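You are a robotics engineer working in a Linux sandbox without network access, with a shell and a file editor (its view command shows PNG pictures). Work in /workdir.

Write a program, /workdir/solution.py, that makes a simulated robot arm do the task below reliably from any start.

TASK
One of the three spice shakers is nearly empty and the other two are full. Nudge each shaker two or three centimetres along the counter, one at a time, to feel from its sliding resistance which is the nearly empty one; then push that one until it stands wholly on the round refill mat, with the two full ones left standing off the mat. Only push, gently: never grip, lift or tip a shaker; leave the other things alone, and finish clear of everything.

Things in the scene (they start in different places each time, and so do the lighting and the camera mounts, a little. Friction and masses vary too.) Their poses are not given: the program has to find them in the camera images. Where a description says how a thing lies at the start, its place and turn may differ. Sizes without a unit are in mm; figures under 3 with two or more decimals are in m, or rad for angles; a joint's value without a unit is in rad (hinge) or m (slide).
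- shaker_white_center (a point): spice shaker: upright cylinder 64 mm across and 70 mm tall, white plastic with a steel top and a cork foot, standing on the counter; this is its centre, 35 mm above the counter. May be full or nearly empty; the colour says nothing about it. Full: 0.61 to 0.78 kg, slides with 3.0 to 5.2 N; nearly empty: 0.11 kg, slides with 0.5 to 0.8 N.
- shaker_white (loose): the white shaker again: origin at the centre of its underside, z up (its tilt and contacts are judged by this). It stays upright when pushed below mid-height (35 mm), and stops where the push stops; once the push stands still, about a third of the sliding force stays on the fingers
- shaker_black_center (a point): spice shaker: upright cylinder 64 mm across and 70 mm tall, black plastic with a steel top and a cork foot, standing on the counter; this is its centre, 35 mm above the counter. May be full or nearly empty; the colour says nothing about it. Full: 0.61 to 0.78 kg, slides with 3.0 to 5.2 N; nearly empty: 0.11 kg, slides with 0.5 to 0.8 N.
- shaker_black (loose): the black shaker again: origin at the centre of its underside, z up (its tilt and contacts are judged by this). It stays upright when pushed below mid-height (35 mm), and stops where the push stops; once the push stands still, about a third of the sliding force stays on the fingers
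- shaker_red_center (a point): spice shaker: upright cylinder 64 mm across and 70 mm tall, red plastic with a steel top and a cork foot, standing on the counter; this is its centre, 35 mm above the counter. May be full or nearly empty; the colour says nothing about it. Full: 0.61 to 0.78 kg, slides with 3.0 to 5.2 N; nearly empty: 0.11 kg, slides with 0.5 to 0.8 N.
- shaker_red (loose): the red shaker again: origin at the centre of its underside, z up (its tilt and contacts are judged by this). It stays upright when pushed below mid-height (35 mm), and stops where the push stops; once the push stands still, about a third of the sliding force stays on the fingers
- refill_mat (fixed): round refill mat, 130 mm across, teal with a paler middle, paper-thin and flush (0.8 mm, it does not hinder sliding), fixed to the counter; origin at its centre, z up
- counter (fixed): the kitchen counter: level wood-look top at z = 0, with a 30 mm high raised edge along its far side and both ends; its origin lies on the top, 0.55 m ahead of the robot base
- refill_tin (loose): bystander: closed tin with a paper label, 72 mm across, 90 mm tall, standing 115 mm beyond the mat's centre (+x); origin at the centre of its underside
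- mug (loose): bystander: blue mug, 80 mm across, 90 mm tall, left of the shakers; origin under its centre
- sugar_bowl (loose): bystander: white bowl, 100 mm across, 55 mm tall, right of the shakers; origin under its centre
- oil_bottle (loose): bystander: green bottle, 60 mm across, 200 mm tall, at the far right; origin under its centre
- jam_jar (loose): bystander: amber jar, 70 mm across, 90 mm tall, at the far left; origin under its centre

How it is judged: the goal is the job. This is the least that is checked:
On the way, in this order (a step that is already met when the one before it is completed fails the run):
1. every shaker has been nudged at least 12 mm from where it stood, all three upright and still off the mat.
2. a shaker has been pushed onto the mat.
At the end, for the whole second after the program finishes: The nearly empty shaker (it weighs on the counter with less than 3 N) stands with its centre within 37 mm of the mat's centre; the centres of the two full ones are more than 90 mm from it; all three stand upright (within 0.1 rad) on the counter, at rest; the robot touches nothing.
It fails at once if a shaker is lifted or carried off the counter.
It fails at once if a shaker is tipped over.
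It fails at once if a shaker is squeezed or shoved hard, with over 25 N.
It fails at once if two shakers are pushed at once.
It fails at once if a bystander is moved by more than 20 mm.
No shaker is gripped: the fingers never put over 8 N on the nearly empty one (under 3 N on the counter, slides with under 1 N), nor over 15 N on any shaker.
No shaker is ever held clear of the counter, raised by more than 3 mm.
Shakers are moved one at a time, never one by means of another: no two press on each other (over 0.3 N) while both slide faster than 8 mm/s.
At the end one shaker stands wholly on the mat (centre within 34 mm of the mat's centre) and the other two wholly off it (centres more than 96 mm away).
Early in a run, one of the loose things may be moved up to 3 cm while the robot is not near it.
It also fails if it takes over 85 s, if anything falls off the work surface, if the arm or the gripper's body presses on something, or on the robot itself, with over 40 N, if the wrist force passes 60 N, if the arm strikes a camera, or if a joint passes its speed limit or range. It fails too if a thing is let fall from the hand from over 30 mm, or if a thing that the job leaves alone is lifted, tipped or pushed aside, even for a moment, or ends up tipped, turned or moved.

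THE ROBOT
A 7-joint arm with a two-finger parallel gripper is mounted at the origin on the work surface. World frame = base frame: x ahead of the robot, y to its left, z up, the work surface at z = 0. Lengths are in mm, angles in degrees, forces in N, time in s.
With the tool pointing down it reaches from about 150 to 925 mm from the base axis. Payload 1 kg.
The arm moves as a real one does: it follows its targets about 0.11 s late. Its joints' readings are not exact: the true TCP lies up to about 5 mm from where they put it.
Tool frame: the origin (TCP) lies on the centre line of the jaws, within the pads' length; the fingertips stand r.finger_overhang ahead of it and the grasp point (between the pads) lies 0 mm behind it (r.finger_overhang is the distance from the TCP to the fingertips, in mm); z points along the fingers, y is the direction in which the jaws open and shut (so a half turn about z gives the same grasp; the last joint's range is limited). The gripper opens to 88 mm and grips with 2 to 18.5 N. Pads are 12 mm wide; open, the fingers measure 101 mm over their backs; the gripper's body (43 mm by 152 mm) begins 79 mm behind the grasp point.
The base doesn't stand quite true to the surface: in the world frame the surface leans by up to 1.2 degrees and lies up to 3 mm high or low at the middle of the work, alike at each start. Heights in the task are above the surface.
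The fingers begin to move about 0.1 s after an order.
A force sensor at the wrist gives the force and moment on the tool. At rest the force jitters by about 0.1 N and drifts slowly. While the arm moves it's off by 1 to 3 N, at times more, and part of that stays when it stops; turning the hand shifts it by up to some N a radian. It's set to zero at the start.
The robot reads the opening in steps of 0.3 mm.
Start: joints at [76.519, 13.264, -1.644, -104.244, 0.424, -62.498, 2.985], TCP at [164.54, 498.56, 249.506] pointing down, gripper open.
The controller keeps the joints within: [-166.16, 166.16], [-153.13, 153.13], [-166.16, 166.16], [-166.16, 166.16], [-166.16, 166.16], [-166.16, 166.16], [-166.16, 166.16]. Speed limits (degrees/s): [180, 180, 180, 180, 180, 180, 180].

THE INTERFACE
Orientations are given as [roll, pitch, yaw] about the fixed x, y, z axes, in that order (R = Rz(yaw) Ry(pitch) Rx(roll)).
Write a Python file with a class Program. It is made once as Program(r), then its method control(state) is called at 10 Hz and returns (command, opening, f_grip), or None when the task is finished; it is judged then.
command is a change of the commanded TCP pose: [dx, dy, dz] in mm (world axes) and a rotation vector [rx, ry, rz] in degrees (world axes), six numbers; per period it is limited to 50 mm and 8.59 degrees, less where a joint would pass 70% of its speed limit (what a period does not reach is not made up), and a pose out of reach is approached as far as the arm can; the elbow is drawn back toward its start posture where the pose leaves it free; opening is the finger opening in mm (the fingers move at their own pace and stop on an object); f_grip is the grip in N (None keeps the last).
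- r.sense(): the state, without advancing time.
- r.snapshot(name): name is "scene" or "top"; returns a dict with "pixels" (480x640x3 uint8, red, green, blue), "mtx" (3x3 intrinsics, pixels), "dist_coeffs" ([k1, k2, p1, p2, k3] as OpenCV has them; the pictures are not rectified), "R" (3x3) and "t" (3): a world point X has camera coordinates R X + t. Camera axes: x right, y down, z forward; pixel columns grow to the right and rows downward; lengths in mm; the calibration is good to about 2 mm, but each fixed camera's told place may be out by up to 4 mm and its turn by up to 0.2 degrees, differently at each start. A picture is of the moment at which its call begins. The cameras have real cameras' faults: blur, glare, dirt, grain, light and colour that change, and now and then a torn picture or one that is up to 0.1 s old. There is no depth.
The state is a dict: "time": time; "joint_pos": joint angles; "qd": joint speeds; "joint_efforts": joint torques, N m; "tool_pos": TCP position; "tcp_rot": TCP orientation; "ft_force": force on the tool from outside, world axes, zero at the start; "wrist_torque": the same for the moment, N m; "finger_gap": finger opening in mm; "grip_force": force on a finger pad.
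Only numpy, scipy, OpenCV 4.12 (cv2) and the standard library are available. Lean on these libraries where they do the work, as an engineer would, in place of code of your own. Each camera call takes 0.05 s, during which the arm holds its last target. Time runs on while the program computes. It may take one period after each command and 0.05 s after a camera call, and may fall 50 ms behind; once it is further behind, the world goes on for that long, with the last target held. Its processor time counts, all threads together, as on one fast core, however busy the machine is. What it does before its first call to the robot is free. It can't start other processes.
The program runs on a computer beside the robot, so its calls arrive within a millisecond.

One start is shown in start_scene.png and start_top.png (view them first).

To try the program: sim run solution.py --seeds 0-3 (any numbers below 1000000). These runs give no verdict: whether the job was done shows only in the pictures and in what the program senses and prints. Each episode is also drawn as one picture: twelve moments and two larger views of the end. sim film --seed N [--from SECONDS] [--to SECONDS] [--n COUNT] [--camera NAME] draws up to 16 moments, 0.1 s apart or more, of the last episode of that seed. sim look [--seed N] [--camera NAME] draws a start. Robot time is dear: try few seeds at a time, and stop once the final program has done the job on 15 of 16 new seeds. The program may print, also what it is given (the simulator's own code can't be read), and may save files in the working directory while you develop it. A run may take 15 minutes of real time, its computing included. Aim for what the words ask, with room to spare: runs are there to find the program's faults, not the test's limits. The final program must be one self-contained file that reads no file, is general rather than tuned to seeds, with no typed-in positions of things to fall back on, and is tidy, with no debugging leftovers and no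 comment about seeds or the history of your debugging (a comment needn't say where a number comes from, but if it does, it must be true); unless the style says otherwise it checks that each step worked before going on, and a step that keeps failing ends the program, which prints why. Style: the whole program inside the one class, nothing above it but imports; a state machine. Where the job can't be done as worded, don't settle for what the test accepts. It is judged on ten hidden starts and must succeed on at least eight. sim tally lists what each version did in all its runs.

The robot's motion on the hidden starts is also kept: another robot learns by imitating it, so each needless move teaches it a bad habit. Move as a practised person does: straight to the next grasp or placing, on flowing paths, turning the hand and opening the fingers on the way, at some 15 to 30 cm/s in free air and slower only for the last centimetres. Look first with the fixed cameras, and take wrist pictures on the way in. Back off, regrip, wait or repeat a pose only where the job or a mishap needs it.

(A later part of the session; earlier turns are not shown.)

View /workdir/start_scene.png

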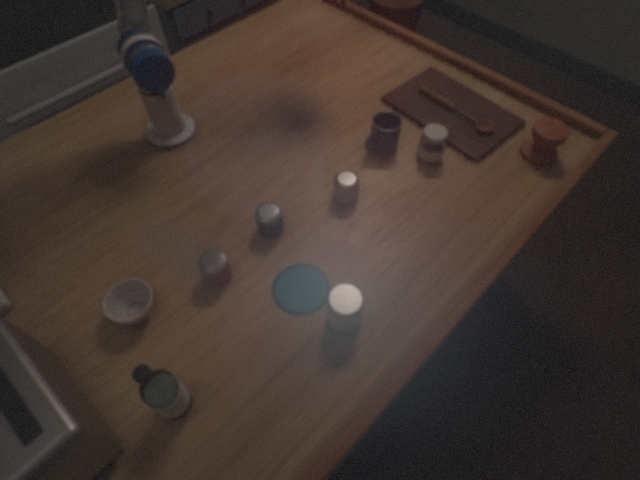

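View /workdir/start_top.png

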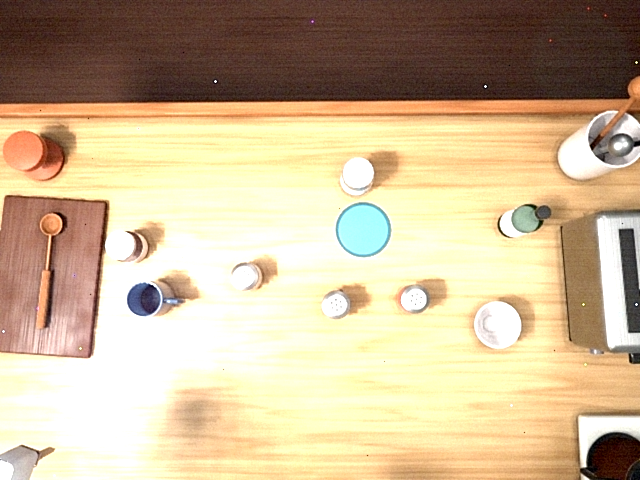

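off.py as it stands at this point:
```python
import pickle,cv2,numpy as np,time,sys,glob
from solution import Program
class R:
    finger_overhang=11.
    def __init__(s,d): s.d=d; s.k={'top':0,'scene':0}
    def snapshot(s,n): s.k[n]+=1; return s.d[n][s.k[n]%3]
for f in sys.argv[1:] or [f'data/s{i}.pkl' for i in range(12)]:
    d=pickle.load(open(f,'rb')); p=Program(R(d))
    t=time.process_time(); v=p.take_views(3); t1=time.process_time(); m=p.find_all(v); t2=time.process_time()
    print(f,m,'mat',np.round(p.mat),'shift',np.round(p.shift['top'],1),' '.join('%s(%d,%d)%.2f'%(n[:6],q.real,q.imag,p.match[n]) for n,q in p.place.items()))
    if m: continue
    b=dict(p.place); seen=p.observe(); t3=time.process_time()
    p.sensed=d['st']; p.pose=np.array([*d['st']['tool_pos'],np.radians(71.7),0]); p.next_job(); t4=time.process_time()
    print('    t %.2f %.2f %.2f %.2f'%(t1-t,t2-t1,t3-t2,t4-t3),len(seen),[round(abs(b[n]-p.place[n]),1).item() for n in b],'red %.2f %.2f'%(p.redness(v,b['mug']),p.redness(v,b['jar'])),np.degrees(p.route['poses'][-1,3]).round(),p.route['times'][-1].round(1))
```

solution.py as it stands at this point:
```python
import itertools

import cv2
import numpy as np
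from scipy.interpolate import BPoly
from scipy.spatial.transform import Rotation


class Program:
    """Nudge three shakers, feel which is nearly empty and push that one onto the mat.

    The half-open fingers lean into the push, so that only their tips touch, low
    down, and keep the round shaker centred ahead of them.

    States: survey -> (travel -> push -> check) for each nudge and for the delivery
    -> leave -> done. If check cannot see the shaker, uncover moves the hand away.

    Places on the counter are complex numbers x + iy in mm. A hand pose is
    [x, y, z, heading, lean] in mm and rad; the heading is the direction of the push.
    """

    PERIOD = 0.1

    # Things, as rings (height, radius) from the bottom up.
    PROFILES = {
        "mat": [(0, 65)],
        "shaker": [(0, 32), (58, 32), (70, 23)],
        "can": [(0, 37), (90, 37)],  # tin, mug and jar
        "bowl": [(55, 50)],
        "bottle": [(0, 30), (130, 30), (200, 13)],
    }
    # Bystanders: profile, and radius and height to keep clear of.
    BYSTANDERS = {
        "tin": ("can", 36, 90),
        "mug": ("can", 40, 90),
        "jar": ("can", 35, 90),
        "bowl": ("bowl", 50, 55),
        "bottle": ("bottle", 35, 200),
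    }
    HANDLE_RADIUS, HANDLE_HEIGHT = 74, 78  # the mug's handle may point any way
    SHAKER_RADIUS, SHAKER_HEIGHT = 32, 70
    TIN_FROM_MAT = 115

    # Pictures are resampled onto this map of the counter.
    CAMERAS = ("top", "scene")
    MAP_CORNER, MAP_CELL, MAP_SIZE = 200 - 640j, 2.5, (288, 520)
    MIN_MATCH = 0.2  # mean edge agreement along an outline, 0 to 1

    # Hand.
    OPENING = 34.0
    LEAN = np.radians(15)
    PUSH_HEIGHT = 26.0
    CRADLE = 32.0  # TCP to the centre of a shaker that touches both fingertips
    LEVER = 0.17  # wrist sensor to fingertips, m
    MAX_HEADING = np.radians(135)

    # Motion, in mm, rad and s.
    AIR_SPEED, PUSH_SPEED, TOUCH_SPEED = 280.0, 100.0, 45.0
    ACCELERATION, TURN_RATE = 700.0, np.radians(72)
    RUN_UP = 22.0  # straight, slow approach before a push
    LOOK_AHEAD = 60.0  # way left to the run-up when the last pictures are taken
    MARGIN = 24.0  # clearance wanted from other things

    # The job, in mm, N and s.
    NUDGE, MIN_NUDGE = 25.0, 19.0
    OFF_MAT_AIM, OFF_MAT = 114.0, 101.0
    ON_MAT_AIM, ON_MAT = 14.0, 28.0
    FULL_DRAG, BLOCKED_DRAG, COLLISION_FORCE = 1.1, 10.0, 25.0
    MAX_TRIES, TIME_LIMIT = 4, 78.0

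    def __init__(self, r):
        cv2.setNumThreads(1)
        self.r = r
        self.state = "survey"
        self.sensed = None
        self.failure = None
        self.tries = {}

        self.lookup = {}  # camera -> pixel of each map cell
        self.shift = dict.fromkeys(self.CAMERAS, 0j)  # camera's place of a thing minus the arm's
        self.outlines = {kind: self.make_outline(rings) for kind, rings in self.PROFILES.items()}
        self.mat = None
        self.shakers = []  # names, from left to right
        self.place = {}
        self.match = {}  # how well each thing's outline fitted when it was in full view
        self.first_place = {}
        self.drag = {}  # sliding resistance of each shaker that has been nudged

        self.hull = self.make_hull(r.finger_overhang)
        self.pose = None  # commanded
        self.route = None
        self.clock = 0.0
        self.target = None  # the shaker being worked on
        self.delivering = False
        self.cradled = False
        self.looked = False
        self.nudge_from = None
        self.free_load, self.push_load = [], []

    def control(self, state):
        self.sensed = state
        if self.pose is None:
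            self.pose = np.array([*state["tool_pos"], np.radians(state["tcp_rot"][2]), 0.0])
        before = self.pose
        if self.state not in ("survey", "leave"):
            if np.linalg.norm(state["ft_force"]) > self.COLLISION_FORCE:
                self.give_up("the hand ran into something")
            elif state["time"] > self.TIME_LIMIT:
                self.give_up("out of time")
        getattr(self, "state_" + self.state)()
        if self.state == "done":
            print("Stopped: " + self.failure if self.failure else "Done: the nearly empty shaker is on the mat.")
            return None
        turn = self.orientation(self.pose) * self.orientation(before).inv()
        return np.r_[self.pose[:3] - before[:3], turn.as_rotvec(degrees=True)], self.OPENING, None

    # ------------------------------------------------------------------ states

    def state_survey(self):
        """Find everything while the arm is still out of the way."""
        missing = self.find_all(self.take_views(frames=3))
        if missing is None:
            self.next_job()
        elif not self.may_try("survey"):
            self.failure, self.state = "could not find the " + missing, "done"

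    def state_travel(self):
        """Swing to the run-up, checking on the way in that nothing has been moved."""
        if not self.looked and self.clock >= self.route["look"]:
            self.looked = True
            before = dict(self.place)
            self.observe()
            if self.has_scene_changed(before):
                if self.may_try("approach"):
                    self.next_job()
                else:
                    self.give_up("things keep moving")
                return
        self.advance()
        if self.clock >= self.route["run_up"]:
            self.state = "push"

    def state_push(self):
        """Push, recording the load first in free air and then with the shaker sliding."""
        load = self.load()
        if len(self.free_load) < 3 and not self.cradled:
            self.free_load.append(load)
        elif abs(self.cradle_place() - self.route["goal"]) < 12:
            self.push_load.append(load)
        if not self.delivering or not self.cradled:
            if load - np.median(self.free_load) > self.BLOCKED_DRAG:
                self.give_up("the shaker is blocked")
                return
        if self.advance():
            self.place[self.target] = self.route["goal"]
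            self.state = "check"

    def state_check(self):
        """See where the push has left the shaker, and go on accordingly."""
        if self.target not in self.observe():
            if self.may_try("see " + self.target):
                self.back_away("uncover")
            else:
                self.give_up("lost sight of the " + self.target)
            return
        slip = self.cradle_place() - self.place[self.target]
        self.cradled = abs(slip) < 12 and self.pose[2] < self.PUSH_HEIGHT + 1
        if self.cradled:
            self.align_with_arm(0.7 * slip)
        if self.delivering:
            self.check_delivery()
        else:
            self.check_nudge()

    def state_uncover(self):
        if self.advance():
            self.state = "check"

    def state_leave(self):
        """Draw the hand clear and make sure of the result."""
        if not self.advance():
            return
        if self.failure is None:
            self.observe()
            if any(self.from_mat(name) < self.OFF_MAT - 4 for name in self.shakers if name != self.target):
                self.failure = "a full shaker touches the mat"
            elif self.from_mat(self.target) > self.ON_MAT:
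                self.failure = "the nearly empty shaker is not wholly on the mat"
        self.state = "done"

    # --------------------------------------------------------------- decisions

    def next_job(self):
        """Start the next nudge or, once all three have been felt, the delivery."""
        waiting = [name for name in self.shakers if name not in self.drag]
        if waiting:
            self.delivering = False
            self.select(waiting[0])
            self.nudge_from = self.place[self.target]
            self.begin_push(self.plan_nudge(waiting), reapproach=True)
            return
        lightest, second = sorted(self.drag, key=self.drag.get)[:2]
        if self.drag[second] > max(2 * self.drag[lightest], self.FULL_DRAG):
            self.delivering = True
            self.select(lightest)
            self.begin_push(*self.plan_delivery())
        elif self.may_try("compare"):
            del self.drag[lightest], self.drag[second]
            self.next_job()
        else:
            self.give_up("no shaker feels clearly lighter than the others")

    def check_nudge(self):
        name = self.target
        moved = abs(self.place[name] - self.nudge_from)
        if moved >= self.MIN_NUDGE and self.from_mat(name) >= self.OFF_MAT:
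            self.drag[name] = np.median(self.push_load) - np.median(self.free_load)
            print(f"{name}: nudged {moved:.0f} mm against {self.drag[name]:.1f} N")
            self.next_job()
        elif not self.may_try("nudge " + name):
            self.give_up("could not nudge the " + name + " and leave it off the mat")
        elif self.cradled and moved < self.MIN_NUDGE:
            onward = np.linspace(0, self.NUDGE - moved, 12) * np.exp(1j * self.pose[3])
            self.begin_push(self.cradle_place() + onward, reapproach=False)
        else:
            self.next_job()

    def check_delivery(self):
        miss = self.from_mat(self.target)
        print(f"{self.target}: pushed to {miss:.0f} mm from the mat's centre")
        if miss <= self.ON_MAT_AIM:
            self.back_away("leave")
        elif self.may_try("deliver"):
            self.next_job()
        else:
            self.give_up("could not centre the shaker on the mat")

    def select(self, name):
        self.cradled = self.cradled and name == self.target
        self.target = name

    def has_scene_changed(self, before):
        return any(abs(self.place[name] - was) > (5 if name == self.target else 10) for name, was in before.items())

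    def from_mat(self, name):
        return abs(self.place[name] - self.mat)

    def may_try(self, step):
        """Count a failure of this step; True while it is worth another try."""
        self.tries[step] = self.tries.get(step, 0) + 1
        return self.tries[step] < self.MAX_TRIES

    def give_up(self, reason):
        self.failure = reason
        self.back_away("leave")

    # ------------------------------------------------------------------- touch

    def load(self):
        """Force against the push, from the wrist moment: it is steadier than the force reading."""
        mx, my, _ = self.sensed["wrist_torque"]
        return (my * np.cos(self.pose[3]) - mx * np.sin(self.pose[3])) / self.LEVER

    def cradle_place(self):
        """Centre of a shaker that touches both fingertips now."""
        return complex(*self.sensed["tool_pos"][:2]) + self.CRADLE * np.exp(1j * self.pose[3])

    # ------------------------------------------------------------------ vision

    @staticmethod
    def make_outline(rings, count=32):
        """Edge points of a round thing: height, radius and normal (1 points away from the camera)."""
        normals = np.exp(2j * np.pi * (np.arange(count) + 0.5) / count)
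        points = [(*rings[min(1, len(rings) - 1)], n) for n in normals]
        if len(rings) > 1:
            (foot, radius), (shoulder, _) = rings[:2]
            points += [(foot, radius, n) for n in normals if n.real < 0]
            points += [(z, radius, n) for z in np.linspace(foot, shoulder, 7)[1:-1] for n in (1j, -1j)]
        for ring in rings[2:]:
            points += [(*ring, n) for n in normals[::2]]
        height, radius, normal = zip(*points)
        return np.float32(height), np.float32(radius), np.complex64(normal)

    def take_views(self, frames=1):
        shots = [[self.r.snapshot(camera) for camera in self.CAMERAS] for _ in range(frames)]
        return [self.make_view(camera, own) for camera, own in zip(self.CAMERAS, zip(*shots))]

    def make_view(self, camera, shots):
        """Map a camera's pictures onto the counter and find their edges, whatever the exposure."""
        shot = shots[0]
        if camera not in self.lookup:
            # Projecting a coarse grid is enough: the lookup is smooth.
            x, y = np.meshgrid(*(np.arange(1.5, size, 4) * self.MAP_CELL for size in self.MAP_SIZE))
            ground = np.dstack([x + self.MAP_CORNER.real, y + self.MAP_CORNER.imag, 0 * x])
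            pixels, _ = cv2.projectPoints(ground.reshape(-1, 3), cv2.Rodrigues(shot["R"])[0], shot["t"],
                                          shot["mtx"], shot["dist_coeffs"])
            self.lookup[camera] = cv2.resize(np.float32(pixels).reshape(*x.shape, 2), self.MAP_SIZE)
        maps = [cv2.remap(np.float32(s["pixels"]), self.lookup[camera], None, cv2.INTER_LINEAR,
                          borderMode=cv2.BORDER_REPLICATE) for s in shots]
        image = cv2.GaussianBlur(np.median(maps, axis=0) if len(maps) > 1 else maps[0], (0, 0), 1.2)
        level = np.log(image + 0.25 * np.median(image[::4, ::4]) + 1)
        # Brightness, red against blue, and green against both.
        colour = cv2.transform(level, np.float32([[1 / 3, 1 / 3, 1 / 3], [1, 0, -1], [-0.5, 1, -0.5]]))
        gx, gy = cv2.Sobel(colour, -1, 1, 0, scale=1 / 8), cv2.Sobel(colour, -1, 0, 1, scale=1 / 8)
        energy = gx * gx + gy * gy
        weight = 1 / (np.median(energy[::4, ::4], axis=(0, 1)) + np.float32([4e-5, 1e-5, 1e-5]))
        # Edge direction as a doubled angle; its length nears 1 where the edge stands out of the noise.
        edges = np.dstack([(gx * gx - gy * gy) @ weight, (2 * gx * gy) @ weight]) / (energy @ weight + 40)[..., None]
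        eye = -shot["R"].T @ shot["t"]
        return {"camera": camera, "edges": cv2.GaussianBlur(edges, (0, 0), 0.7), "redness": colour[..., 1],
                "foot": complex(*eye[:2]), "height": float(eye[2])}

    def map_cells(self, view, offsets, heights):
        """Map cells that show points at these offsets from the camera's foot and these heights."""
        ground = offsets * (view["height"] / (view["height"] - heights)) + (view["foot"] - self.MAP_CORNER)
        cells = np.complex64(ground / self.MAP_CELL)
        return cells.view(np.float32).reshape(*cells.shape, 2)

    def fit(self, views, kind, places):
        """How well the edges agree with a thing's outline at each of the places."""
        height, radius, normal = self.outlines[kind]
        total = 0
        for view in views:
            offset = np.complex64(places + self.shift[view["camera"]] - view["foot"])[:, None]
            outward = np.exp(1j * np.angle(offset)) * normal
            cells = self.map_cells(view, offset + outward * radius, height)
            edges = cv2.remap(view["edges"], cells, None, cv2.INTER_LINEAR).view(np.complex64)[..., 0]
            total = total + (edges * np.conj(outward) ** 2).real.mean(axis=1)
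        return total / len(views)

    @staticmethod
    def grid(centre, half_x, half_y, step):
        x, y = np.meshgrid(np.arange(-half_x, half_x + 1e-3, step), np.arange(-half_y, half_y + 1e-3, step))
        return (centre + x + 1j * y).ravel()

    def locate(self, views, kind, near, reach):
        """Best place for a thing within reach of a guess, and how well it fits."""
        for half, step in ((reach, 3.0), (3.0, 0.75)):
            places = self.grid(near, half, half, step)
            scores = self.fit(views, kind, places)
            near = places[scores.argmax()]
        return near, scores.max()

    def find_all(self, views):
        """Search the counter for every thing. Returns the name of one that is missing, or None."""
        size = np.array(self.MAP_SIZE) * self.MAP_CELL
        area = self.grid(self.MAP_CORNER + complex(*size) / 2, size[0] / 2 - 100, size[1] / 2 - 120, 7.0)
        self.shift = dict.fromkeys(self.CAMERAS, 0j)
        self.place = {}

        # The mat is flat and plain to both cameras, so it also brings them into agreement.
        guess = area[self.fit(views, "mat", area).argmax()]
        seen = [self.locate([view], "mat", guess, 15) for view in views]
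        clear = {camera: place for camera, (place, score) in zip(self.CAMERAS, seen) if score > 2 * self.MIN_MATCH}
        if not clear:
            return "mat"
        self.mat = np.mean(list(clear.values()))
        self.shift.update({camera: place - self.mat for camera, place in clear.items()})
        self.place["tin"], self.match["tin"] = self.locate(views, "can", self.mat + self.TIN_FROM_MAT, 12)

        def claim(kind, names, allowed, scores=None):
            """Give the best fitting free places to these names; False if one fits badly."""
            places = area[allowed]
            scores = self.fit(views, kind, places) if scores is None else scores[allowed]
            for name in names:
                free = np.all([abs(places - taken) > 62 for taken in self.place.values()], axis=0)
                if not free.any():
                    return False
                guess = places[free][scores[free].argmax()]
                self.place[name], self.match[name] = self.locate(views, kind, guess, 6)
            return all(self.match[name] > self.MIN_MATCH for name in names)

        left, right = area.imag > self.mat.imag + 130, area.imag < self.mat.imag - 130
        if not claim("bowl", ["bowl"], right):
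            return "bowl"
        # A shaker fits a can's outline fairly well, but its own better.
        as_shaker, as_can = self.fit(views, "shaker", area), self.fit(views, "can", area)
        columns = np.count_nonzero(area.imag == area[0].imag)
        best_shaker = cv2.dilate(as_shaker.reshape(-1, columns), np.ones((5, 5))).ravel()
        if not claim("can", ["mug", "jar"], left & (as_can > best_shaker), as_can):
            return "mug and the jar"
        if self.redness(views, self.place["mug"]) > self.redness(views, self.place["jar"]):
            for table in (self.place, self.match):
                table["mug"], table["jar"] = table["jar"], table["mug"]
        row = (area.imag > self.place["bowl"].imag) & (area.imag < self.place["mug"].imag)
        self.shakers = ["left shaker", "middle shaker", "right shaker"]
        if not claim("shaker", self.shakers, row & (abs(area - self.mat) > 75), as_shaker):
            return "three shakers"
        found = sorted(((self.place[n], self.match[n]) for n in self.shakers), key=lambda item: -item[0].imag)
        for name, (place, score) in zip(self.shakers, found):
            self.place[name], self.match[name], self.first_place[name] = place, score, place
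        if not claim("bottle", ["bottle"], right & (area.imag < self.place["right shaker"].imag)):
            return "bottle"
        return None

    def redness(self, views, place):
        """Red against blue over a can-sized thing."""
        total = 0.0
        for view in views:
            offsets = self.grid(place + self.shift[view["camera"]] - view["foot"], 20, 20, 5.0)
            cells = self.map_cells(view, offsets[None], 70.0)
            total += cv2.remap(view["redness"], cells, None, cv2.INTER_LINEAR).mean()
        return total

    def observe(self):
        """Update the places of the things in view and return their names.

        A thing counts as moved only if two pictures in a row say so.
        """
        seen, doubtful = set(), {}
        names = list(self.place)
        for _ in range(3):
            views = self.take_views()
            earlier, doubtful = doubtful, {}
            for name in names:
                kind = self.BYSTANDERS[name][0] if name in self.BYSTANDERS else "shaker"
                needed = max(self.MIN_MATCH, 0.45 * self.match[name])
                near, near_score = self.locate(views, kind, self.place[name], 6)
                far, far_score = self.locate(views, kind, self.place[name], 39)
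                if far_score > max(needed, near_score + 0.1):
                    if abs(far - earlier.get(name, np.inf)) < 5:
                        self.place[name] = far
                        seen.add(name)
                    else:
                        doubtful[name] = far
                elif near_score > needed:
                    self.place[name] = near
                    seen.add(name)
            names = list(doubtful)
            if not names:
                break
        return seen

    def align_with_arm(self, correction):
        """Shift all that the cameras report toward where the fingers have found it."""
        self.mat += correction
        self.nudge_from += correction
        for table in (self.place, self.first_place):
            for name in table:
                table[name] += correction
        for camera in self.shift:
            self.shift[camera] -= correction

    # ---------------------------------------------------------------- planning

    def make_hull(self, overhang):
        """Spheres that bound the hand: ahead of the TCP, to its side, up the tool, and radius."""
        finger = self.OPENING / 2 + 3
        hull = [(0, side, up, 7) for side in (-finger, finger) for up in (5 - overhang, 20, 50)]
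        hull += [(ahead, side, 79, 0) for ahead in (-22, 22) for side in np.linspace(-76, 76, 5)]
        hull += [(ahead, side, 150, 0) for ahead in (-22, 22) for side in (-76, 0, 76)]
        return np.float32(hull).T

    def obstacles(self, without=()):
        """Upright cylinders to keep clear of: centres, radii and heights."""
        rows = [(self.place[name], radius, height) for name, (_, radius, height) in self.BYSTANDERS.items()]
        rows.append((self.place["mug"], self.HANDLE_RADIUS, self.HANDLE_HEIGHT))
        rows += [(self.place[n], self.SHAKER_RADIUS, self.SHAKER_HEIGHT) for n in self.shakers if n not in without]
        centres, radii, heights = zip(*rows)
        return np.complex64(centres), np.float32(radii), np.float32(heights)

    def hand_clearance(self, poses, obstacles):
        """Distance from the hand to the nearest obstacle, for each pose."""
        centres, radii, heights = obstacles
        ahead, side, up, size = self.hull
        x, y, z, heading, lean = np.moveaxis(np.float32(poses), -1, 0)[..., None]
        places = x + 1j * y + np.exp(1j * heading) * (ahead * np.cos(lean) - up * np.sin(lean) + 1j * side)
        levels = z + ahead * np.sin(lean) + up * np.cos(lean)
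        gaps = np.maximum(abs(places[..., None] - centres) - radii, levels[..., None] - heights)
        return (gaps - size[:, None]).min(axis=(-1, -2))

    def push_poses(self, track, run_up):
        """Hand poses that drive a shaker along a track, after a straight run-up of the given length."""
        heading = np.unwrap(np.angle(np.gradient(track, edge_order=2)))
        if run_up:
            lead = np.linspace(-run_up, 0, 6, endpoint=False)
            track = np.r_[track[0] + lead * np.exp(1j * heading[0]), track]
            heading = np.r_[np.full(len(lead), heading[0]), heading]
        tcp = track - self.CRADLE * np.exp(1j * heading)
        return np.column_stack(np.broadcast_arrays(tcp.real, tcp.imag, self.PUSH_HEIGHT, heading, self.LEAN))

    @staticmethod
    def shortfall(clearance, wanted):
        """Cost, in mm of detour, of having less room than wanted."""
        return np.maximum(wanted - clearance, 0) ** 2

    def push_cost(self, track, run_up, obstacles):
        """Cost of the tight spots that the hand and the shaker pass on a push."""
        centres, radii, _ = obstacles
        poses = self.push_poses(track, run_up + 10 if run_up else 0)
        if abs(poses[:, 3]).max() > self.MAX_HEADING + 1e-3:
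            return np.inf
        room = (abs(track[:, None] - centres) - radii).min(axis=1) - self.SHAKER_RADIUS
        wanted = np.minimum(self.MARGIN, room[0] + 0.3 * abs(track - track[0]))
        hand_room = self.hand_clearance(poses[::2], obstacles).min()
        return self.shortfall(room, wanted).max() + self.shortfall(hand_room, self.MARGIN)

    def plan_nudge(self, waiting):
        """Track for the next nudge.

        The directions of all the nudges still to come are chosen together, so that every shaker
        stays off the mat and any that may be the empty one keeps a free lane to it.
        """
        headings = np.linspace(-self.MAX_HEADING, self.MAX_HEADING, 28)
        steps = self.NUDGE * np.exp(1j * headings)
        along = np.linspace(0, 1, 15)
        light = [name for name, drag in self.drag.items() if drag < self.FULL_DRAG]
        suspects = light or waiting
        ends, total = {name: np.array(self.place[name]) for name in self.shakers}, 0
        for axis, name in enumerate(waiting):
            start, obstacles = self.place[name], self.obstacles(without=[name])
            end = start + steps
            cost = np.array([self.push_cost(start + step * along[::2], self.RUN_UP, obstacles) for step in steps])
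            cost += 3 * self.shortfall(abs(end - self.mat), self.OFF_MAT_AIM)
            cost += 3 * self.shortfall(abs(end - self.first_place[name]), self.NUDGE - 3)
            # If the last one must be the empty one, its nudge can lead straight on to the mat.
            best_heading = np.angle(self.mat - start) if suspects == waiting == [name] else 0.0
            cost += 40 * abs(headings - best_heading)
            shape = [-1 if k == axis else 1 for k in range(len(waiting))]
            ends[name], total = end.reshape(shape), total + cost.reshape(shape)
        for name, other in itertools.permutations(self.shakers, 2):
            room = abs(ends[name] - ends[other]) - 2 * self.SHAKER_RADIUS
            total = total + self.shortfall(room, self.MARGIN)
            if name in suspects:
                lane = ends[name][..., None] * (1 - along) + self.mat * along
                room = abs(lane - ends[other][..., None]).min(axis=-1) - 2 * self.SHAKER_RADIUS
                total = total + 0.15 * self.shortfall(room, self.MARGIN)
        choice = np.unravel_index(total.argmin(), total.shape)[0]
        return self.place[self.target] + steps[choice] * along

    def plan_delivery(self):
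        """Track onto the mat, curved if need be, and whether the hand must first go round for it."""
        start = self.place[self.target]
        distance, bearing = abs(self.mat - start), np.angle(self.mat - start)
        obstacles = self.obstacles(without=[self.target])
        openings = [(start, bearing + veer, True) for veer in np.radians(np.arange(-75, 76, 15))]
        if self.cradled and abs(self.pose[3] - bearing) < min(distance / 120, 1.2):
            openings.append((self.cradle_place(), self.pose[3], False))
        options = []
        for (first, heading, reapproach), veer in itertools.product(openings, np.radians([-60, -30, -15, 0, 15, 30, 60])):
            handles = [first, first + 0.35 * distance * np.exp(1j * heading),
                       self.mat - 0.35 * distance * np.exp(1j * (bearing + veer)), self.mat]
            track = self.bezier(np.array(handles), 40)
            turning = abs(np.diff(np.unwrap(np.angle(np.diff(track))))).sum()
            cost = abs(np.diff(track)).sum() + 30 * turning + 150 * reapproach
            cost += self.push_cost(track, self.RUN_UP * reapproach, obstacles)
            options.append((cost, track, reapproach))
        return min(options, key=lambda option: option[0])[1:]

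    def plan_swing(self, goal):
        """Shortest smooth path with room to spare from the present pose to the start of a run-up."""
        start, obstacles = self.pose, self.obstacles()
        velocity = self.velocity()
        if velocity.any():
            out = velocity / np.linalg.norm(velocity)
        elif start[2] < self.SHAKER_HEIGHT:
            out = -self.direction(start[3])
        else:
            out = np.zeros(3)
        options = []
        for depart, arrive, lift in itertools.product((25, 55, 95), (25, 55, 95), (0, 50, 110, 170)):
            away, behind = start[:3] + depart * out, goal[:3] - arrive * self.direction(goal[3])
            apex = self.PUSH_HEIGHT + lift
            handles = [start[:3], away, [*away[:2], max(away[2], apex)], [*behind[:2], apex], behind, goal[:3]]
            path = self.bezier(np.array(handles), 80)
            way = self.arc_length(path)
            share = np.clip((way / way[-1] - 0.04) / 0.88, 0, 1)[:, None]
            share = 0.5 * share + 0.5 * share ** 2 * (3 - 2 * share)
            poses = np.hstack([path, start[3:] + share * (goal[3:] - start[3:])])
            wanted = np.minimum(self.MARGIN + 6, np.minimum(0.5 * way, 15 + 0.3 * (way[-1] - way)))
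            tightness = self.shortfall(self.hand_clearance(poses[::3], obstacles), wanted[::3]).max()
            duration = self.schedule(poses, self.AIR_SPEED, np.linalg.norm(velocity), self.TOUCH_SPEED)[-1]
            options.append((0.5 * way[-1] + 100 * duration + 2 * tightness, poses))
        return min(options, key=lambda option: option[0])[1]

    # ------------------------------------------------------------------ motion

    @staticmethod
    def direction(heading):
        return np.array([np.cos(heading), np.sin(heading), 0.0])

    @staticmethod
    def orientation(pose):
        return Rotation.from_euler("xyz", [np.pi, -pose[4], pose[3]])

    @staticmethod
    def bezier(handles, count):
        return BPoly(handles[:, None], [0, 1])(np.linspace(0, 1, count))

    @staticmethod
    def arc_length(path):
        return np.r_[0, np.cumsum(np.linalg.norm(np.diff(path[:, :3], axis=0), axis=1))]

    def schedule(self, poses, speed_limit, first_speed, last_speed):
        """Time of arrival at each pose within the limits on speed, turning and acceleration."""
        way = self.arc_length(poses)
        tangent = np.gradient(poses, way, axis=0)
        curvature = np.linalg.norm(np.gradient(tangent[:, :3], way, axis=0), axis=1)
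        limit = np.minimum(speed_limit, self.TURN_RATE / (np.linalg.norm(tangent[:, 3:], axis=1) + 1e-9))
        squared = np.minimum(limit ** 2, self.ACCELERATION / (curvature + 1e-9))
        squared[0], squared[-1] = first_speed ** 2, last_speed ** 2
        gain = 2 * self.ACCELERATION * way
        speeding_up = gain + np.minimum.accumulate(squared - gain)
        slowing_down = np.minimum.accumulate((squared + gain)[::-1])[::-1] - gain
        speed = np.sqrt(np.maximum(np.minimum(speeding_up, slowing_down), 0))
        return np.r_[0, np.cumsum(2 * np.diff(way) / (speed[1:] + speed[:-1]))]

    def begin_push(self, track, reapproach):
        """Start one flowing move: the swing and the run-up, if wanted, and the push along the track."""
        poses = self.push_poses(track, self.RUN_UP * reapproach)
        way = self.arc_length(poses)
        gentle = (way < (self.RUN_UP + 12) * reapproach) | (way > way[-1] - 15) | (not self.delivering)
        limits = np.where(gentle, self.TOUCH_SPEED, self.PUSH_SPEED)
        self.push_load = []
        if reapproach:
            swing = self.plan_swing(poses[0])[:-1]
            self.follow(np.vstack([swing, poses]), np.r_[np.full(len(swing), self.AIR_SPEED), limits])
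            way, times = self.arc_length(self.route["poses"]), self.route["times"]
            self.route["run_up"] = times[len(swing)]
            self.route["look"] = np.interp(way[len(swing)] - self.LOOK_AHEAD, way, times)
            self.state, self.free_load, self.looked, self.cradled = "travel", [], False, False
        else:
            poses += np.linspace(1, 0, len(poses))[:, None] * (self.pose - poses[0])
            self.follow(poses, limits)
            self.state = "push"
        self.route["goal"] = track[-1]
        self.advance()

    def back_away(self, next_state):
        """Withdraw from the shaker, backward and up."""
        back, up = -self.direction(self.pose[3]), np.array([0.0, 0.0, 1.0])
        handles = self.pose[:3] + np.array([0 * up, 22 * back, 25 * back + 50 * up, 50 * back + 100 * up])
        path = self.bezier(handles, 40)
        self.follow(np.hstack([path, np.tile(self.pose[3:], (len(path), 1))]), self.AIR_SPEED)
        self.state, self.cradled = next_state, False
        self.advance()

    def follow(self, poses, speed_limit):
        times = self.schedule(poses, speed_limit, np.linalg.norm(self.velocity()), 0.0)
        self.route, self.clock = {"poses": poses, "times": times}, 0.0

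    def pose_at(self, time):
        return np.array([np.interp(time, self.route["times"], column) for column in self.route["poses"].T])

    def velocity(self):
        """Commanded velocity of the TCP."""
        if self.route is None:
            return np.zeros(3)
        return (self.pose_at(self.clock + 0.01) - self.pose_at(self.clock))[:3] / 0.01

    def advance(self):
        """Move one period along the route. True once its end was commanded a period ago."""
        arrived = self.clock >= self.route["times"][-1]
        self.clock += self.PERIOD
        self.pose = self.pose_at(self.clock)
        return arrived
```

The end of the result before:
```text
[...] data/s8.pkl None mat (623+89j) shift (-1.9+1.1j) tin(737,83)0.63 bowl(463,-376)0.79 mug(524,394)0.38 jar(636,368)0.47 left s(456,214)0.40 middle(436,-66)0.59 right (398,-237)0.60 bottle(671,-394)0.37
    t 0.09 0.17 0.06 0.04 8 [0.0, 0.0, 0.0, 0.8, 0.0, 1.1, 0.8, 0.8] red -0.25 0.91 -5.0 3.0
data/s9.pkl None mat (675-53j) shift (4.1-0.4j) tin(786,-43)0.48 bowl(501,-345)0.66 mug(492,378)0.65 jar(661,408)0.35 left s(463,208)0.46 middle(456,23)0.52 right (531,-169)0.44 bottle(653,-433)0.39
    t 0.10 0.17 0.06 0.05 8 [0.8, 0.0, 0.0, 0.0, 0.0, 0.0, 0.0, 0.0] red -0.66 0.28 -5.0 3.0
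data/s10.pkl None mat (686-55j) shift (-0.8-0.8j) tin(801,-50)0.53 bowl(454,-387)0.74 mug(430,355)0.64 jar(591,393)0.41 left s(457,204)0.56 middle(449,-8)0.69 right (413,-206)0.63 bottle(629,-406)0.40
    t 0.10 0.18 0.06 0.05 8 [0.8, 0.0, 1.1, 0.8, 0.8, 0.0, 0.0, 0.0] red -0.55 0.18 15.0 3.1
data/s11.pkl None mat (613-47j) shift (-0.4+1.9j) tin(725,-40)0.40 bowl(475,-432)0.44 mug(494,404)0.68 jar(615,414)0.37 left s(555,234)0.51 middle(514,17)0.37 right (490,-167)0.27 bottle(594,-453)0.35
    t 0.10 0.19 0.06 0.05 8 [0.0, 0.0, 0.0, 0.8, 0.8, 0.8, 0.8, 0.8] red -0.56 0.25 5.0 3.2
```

```bash
cd /workdir; python3 - <<'E'
s=open('solution.py').read()
s=s.replace('"redness": colour[..., 1]','"red": level[..., 0]')
s=s.replace('''    def redness(self, views, place):
        """Red against blue over a can-sized thing."""''','''    def red_level(self, views, place):
        """Red light from the top of a can: little from the blue mug, much from the jar's lid."""''')
s=s.replace('cells = self.map_cells(view, offsets[None], 70.0)','cells = self.map_cells(view, offsets[None], 90.0)').replace('view["redness"]','view["red"]').replace('self.redness(','self.red_level(')
s=s.replace('self.mat + self.TIN_FROM_MAT, 12)','self.mat + self.TIN_FROM_MAT, 24)')
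open('solution.py','w').write(s)
E
sed -i 's/p.redness/p.red_level/g' off.py; python3 off.py | grep -o 'red.*'
cat > mkdbg.sh <<'E'
sed 's/^class Program:/class Base:/' solution.py > dbg.py
cat >> dbg.py <<'X'

import pickle,time
class Rec:
    def __init__(s,r): s.r=r; s.finger_overhang=r.finger_overhang; s.shots=[]
    def snapshot(s,n):
        t=s.r.sense()['time']; x=s.r.snapshot(n); s.shots.append((t,n,x)); return x
class Program(Base):
    def __init__(s,r):
        super().__init__(Rec(r)); s.log=[]
    def observe(s):
        b=dict(s.place); n=len(s.r.shots); seen=super().observe()
        print('  t%.1f %s looks %d unseen %s moved %s'%(s.sensed['time'],s.state,(len(s.r.shots)-n)//2,[k for k in b if k not in seen],{k:complex(np.round(s.place[k]-b[k])) for k in b if abs(s.place[k]-b[k])>3.5}))
        return seen
    def align_with_arm(s,c):
        print('  slip (along,side)',np.round(c/.7*np.exp(-1j*s.pose[3]),1),'heading %.0f'%np.degrees(s.pose[3]),'free',np.round(s.free_load,1),'push',np.round(s.push_load,1),'mat %.0f'%s.from_mat(s.target)); super().align_with_arm(c)
    def control(s,st):
        o=super().control(st); s.log.append((s.state,st,s.pose.copy(),dict(s.place),s.target))
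        if len(s.log)==1: print({k:complex(np.round(v)) for k,v in s.place.items()},np.round(s.mat))
        if o is None:
            fn='/workdir/data/run_%d.pkl'%(time.time_ns()//1000%10**10); print(fn,'t=%.1f'%st['time'],s.tries)
            pickle.dump(dict(log=s.log,shots=s.r.shots,mat=s.mat),open(fn,'wb'))
        return o
X
E
sh mkdbg.sh; sim run dbg.py --seeds 0,4,5
```

```text
red 8.08 10.78 5.0 3.1
red 6.40 9.37 -5.0 2.9
red 7.04 10.08 -5.0 2.8
red 8.57 10.59 -5.0 3.3
red 6.96 9.72 -5.0 3.2
red 7.27 10.40 -5.0 2.9
red 6.88 9.94 -5.0 3.2
red 6.95 9.80 -5.0 3.2
red 3.90 7.40 -5.0 3.0
red 8.19 10.80 -5.0 3.0
red 7.54 10.41 15.0 3.1
red 8.11 10.08 5.0 3.2
seed 0: ran (17.25 s, 0.15 s of it while the program computed)
  peaks (forces smoothed over 0.04 s; joint_speed as a share of its limit): {'wrist_N': 4.42, 'joint_speed': 0.69}
  printed:
    {'tin': (758-44j), 'bowl': (422-369j), 'mug': (489+399j), 'jar': (655+411j), 'left shaker': (511+224j), 'middle shaker': (546-30j), 'right shaker': (475-140j), 'bottle': (687-458j)} (644-59j)
      t2.1 travel looks 1 unseen [] moved {}
      t3.8 check looks 1 unseen [] moved {'left shaker': (2+7j)}
      slip (along,side) (-2.3-6.5j) heading 5 free [-0.6 -0.5 -0.5] push [1.6 1.5 1.4] mat 310
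    left shaker: nudged 28 mm against 2.0 N
      t5.8 travel looks 1 unseen [] moved {}
      t7.5 check looks 1 unseen [] moved {'middle shaker': (-1+9j)}
      slip (along,side) (-3.3+0.6j) heading 95 free [0.2 0.3 0.3] push [0.7 0.7 0.7 0.7 0.7] mat 120
    middle shaker: nudged 34 mm against 0.4 N
      t9.3 travel looks 1 unseen [] moved {}
      t11.1 check looks 1 unseen [] moved {'right shaker': (2+4j)}
      slip (along,side) (-3.3+2.3j) heading -5 free [-0.9 -0.8 -0.7] push [1.5 1.2] mat 164
    right shaker: nudged 27 mm against 2.1 N
      t12.2 travel looks 1 unseen [] moved {}
      t14.8 check looks 1 unseen [] moved {}
      slip (along,side) (-1.7+3j) heading -31 free [-1.5 -1.4 -1.5] push [-1.  -1.1 -1.1] mat 3
    middle shaker: pushed to 3 mm from the mat's centre
      t15.8 leave looks 1 unseen [] moved {}
    Done: the nearly empty shaker is on the mat.
    /workdir/data/run_8308765300.pkl t=15.8 {}
seed 4: ran (16.43 s, 0.13 s of it while the program computed)
  peaks (forces smoothed over 0.04 s; joint_speed as a share of its limit): {'wrist_N': 3.28, 'joint_speed': 0.42}
  printed:
    {'tin': (809+19j), 'bowl': (458-428j), 'mug': (478+356j), 'jar': (630+393j), 'left shaker': (485+154j), 'middle shaker': (457-34j), 'right shaker': (480-224j), 'bottle': (624-423j)} (694+23j)
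      t2.2 travel looks 1 unseen [] moved {}
      t3.8 check looks 1 unseen [] moved {'left shaker': 5j}
      slip (along,side) (0.4-5.3j) heading -5 free [0.5 0.6 0.4] push [2.4 2.3 2.1] mat 228
    left shaker: nudged 25 mm against 1.8 N
      t4.8 travel looks 1 unseen [] moved {}
      t6.5 check looks 1 unseen [] moved {}
      slip (along,side) (-2.3+0.8j) heading -5 free [0.6 0.5 0.5] push [0.8 0.9 0.8] mat 218
    middle shaker: nudged 27 mm against 0.3 N
      t7.6 travel looks 1 unseen [] moved {'middle shaker': (-4+0j)}
      t9.3 check looks 1 unseen [] moved {}
      slip (along,side) (-0.7-1.4j) heading -5 free [0.4 0.5 0.6] push [2.4 2.3 2. ] mat 311
    right shaker: nudged 26 mm against 1.8 N
      t10.2 travel looks 1 unseen [] moved {}
      t14.0 check looks 1 unseen [] moved {}
      slip (along,side) (-0.2-3.2j) heading 15 free [0.5 0.4 0.4] push [0.7 0.7 0.7 0.6] mat 3
    middle shaker: pushed to 3 mm from the mat's centre
      t15.0 leave looks 1 unseen [] moved {}
    Done: the nearly empty shaker is on the mat.
    /workdir/data/run_8306222719.pkl t=15.0 {}
seed 5: ran (18.04 s, 0.14 s of it while the program computed)
  peaks (forces smoothed over 0.04 s; joint_speed as a share of its limit): {'wrist_N': 3.51, 'joint_speed': 0.51}
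  printed:
    {'tin': (758+104j), 'bowl': (421-375j), 'mug': (457+408j), 'jar': (639+382j), 'left shaker': (451+281j), 'middle shaker': (510+88j), 'right shaker': (554-138j), 'bottle': (657-456j)} (643+97j)
      t1.9 travel looks 1 unseen [] moved {}
      t3.5 check looks 1 unseen [] moved {}
      slip (along,side) (-0.5-2.4j) heading -5 free [-0.3 -0.2 -0.2] push [ 0.1  0.2 -0. ] mat 248
    left shaker: nudged 26 mm against 0.3 N
      t4.5 travel looks 1 unseen [] moved {}
      t6.2 check looks 1 unseen [] moved {}
      slip (along,side) (-2.7-0.2j) heading -35 free [-0.8 -0.8 -0.8] push [1.5 1.3 1.2] mat 113
    middle shaker: nudged 28 mm against 2.1 N
      t7.7 travel looks 1 unseen [] moved {}
      t9.4 check looks 1 unseen [] moved {}
      slip (along,side) (-2.1-1.4j) heading -5 free [-0.3 -0.3 -0.2] push [2.1 1.8 1.8] mat 243
    right shaker: nudged 27 mm against 2.1 N
      t11.4 travel looks 1 unseen [] moved {}
      t15.6 check looks 1 unseen [] moved {}
      slip (along,side) (-1.8+1.7j) heading -48 free [-0.6 -0.5 -0.6] push [-0.6 -0.5 -0.6 -0.5 -0.6] mat 2
    left shaker: pushed to 2 mm from the mat's centre
      t16.6 leave looks 1 unseen [] moved {}
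    Done: the nearly empty shaker is on the mat.
    /workdir/data/run_8311063968.pkl t=16.6 {}
seed 0 drawn, picture: /workdir/pics/film_16_0.png
seed 4 drawn, picture: /workdir/pics/film_16_4.png
seed 5 drawn, picture: /workdir/pics/film_16_5.png
3 run
```

View /workdir/pics/film_16_0.png

```bash
cd /workdir; python3 -c "import matplotlib; print(matplotlib.__version__)"; cat > tr.py <<'E'
import pickle,cv2,numpy as np,sys
np.set_printoptions(precision=0,suppress=True,linewidth=200)
ims=[]
for f in sys.argv[1:]:
    d=pickle.load(open(f,'rb')); L=d['log']
    im=np.full((1000,960,3),255,'u1'); P=lambda c:(int(480-c.imag),int(850-c.real))
    R={'tin':36,'bowl':50,'mug':40,'jar':35,'bottle':30}
    cv2.circle(im,P(d['mat']),65,(200,200,0),2)
    for pl,col in ((L[0][3],(180,180,180)),(L[-1][3],(0,0,0))):
        for k,c in pl.items(): cv2.circle(im,P(c),R.get(k,32),col,1,cv2.LINE_AA)
    for st,s,p,_,_ in L:
        c=complex(*s['tool_pos'][:2]); z=s['tool_pos'][2]; u=np.exp(1j*p[3])*1j*20
        cv2.line(im,P(c-u),P(c+u),(255,0,0) if z<40 else (0,160,0) if z<90 else (0,0,255),1,cv2.LINE_AA)
    t=np.array([s['time'] for _,s,*_ in L]); X=np.array([s['tool_pos'] for _,s,*_ in L]); v=np.linalg.norm(np.diff(X,axis=0),axis=1)/np.diff(t)
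    q=np.abs([s['qd'] for _,s,*_ in L])
    for y,col in ((v/1.5,(0,0,0)),(X[1:,2],(0,0,255)),(q.max(1)[1:],(0,160,0))):
        cv2.polylines(im,[np.int32(np.c_[t[1:]*48,995-y])],False,col,1,cv2.LINE_AA)
    print(f,'qd',q.max(0),'q',np.array([s['joint_pos'] for _,s,*_ in L]).min(0),np.array([s['joint_pos'] for _,s,*_ in L]).max(0))
    ims.append(im)
while len(ims)%2: ims.append(ims[0]*0+255)
cv2.imwrite('pics/tr.png',np.vstack([np.hstack(ims[i:i+2]) for i in range(0,len(ims),2)]))
E
python3 tr.py data/run_8308765300.pkl data/run_8306222719.pkl data/run_8311063968.pkl
```

View /workdir/pics/tr.png

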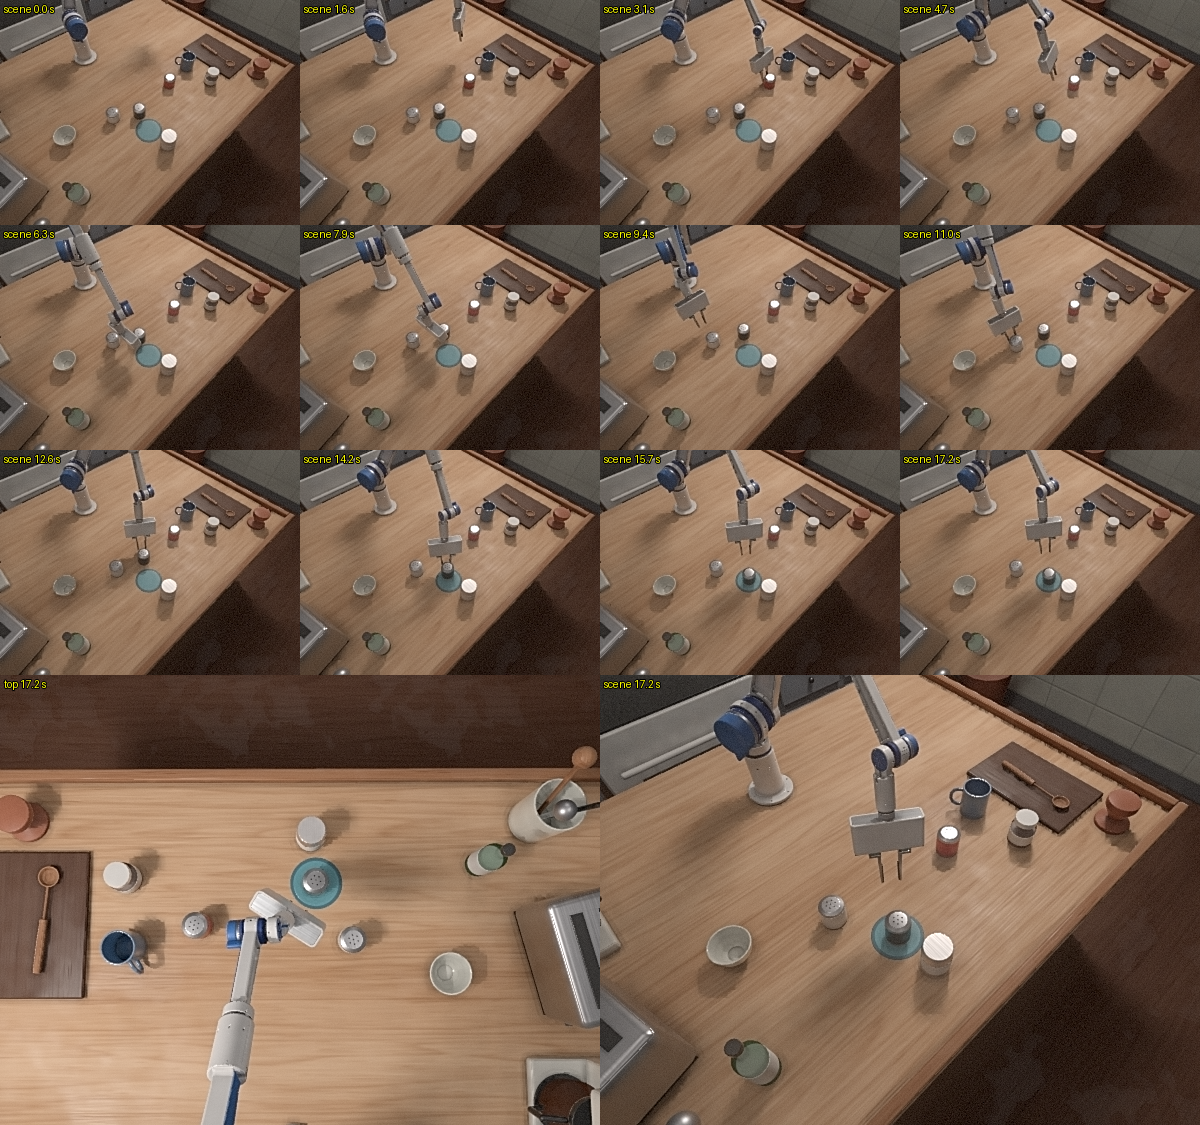

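```text
data/run_8308765300.pkl qd [ 94.  35.  54.  27.  30.  42. 124.] q [ -27.    9.  -33. -137.    0.  -62. -114.] [  77.   38.   14. -104.   30.  -10.   37.]
data/run_8306222719.pkl qd [75. 26. 35. 26.  9. 33. 41.] q [ -40.   10.  -24. -141.   -4.  -62.  -30.] [  77.   36.   16. -104.    7.   -4.   37.]
data/run_8311063968.pkl qd [92. 28. 53. 25. 17. 37. 70.] q [ -22.   13.  -27. -133.  -14.  -62.   -2.] [  77.   41.   11. -103.    1.   -9.   88.]
Traceback (most recent call last):
  File "<string>", line 1, in <module>
    import matplotlib; print(matplotlib.__version__)
    ^^^^^^^^^^^^^^^^^
ModuleNotFoundError: No module named 'matplotlib'
```

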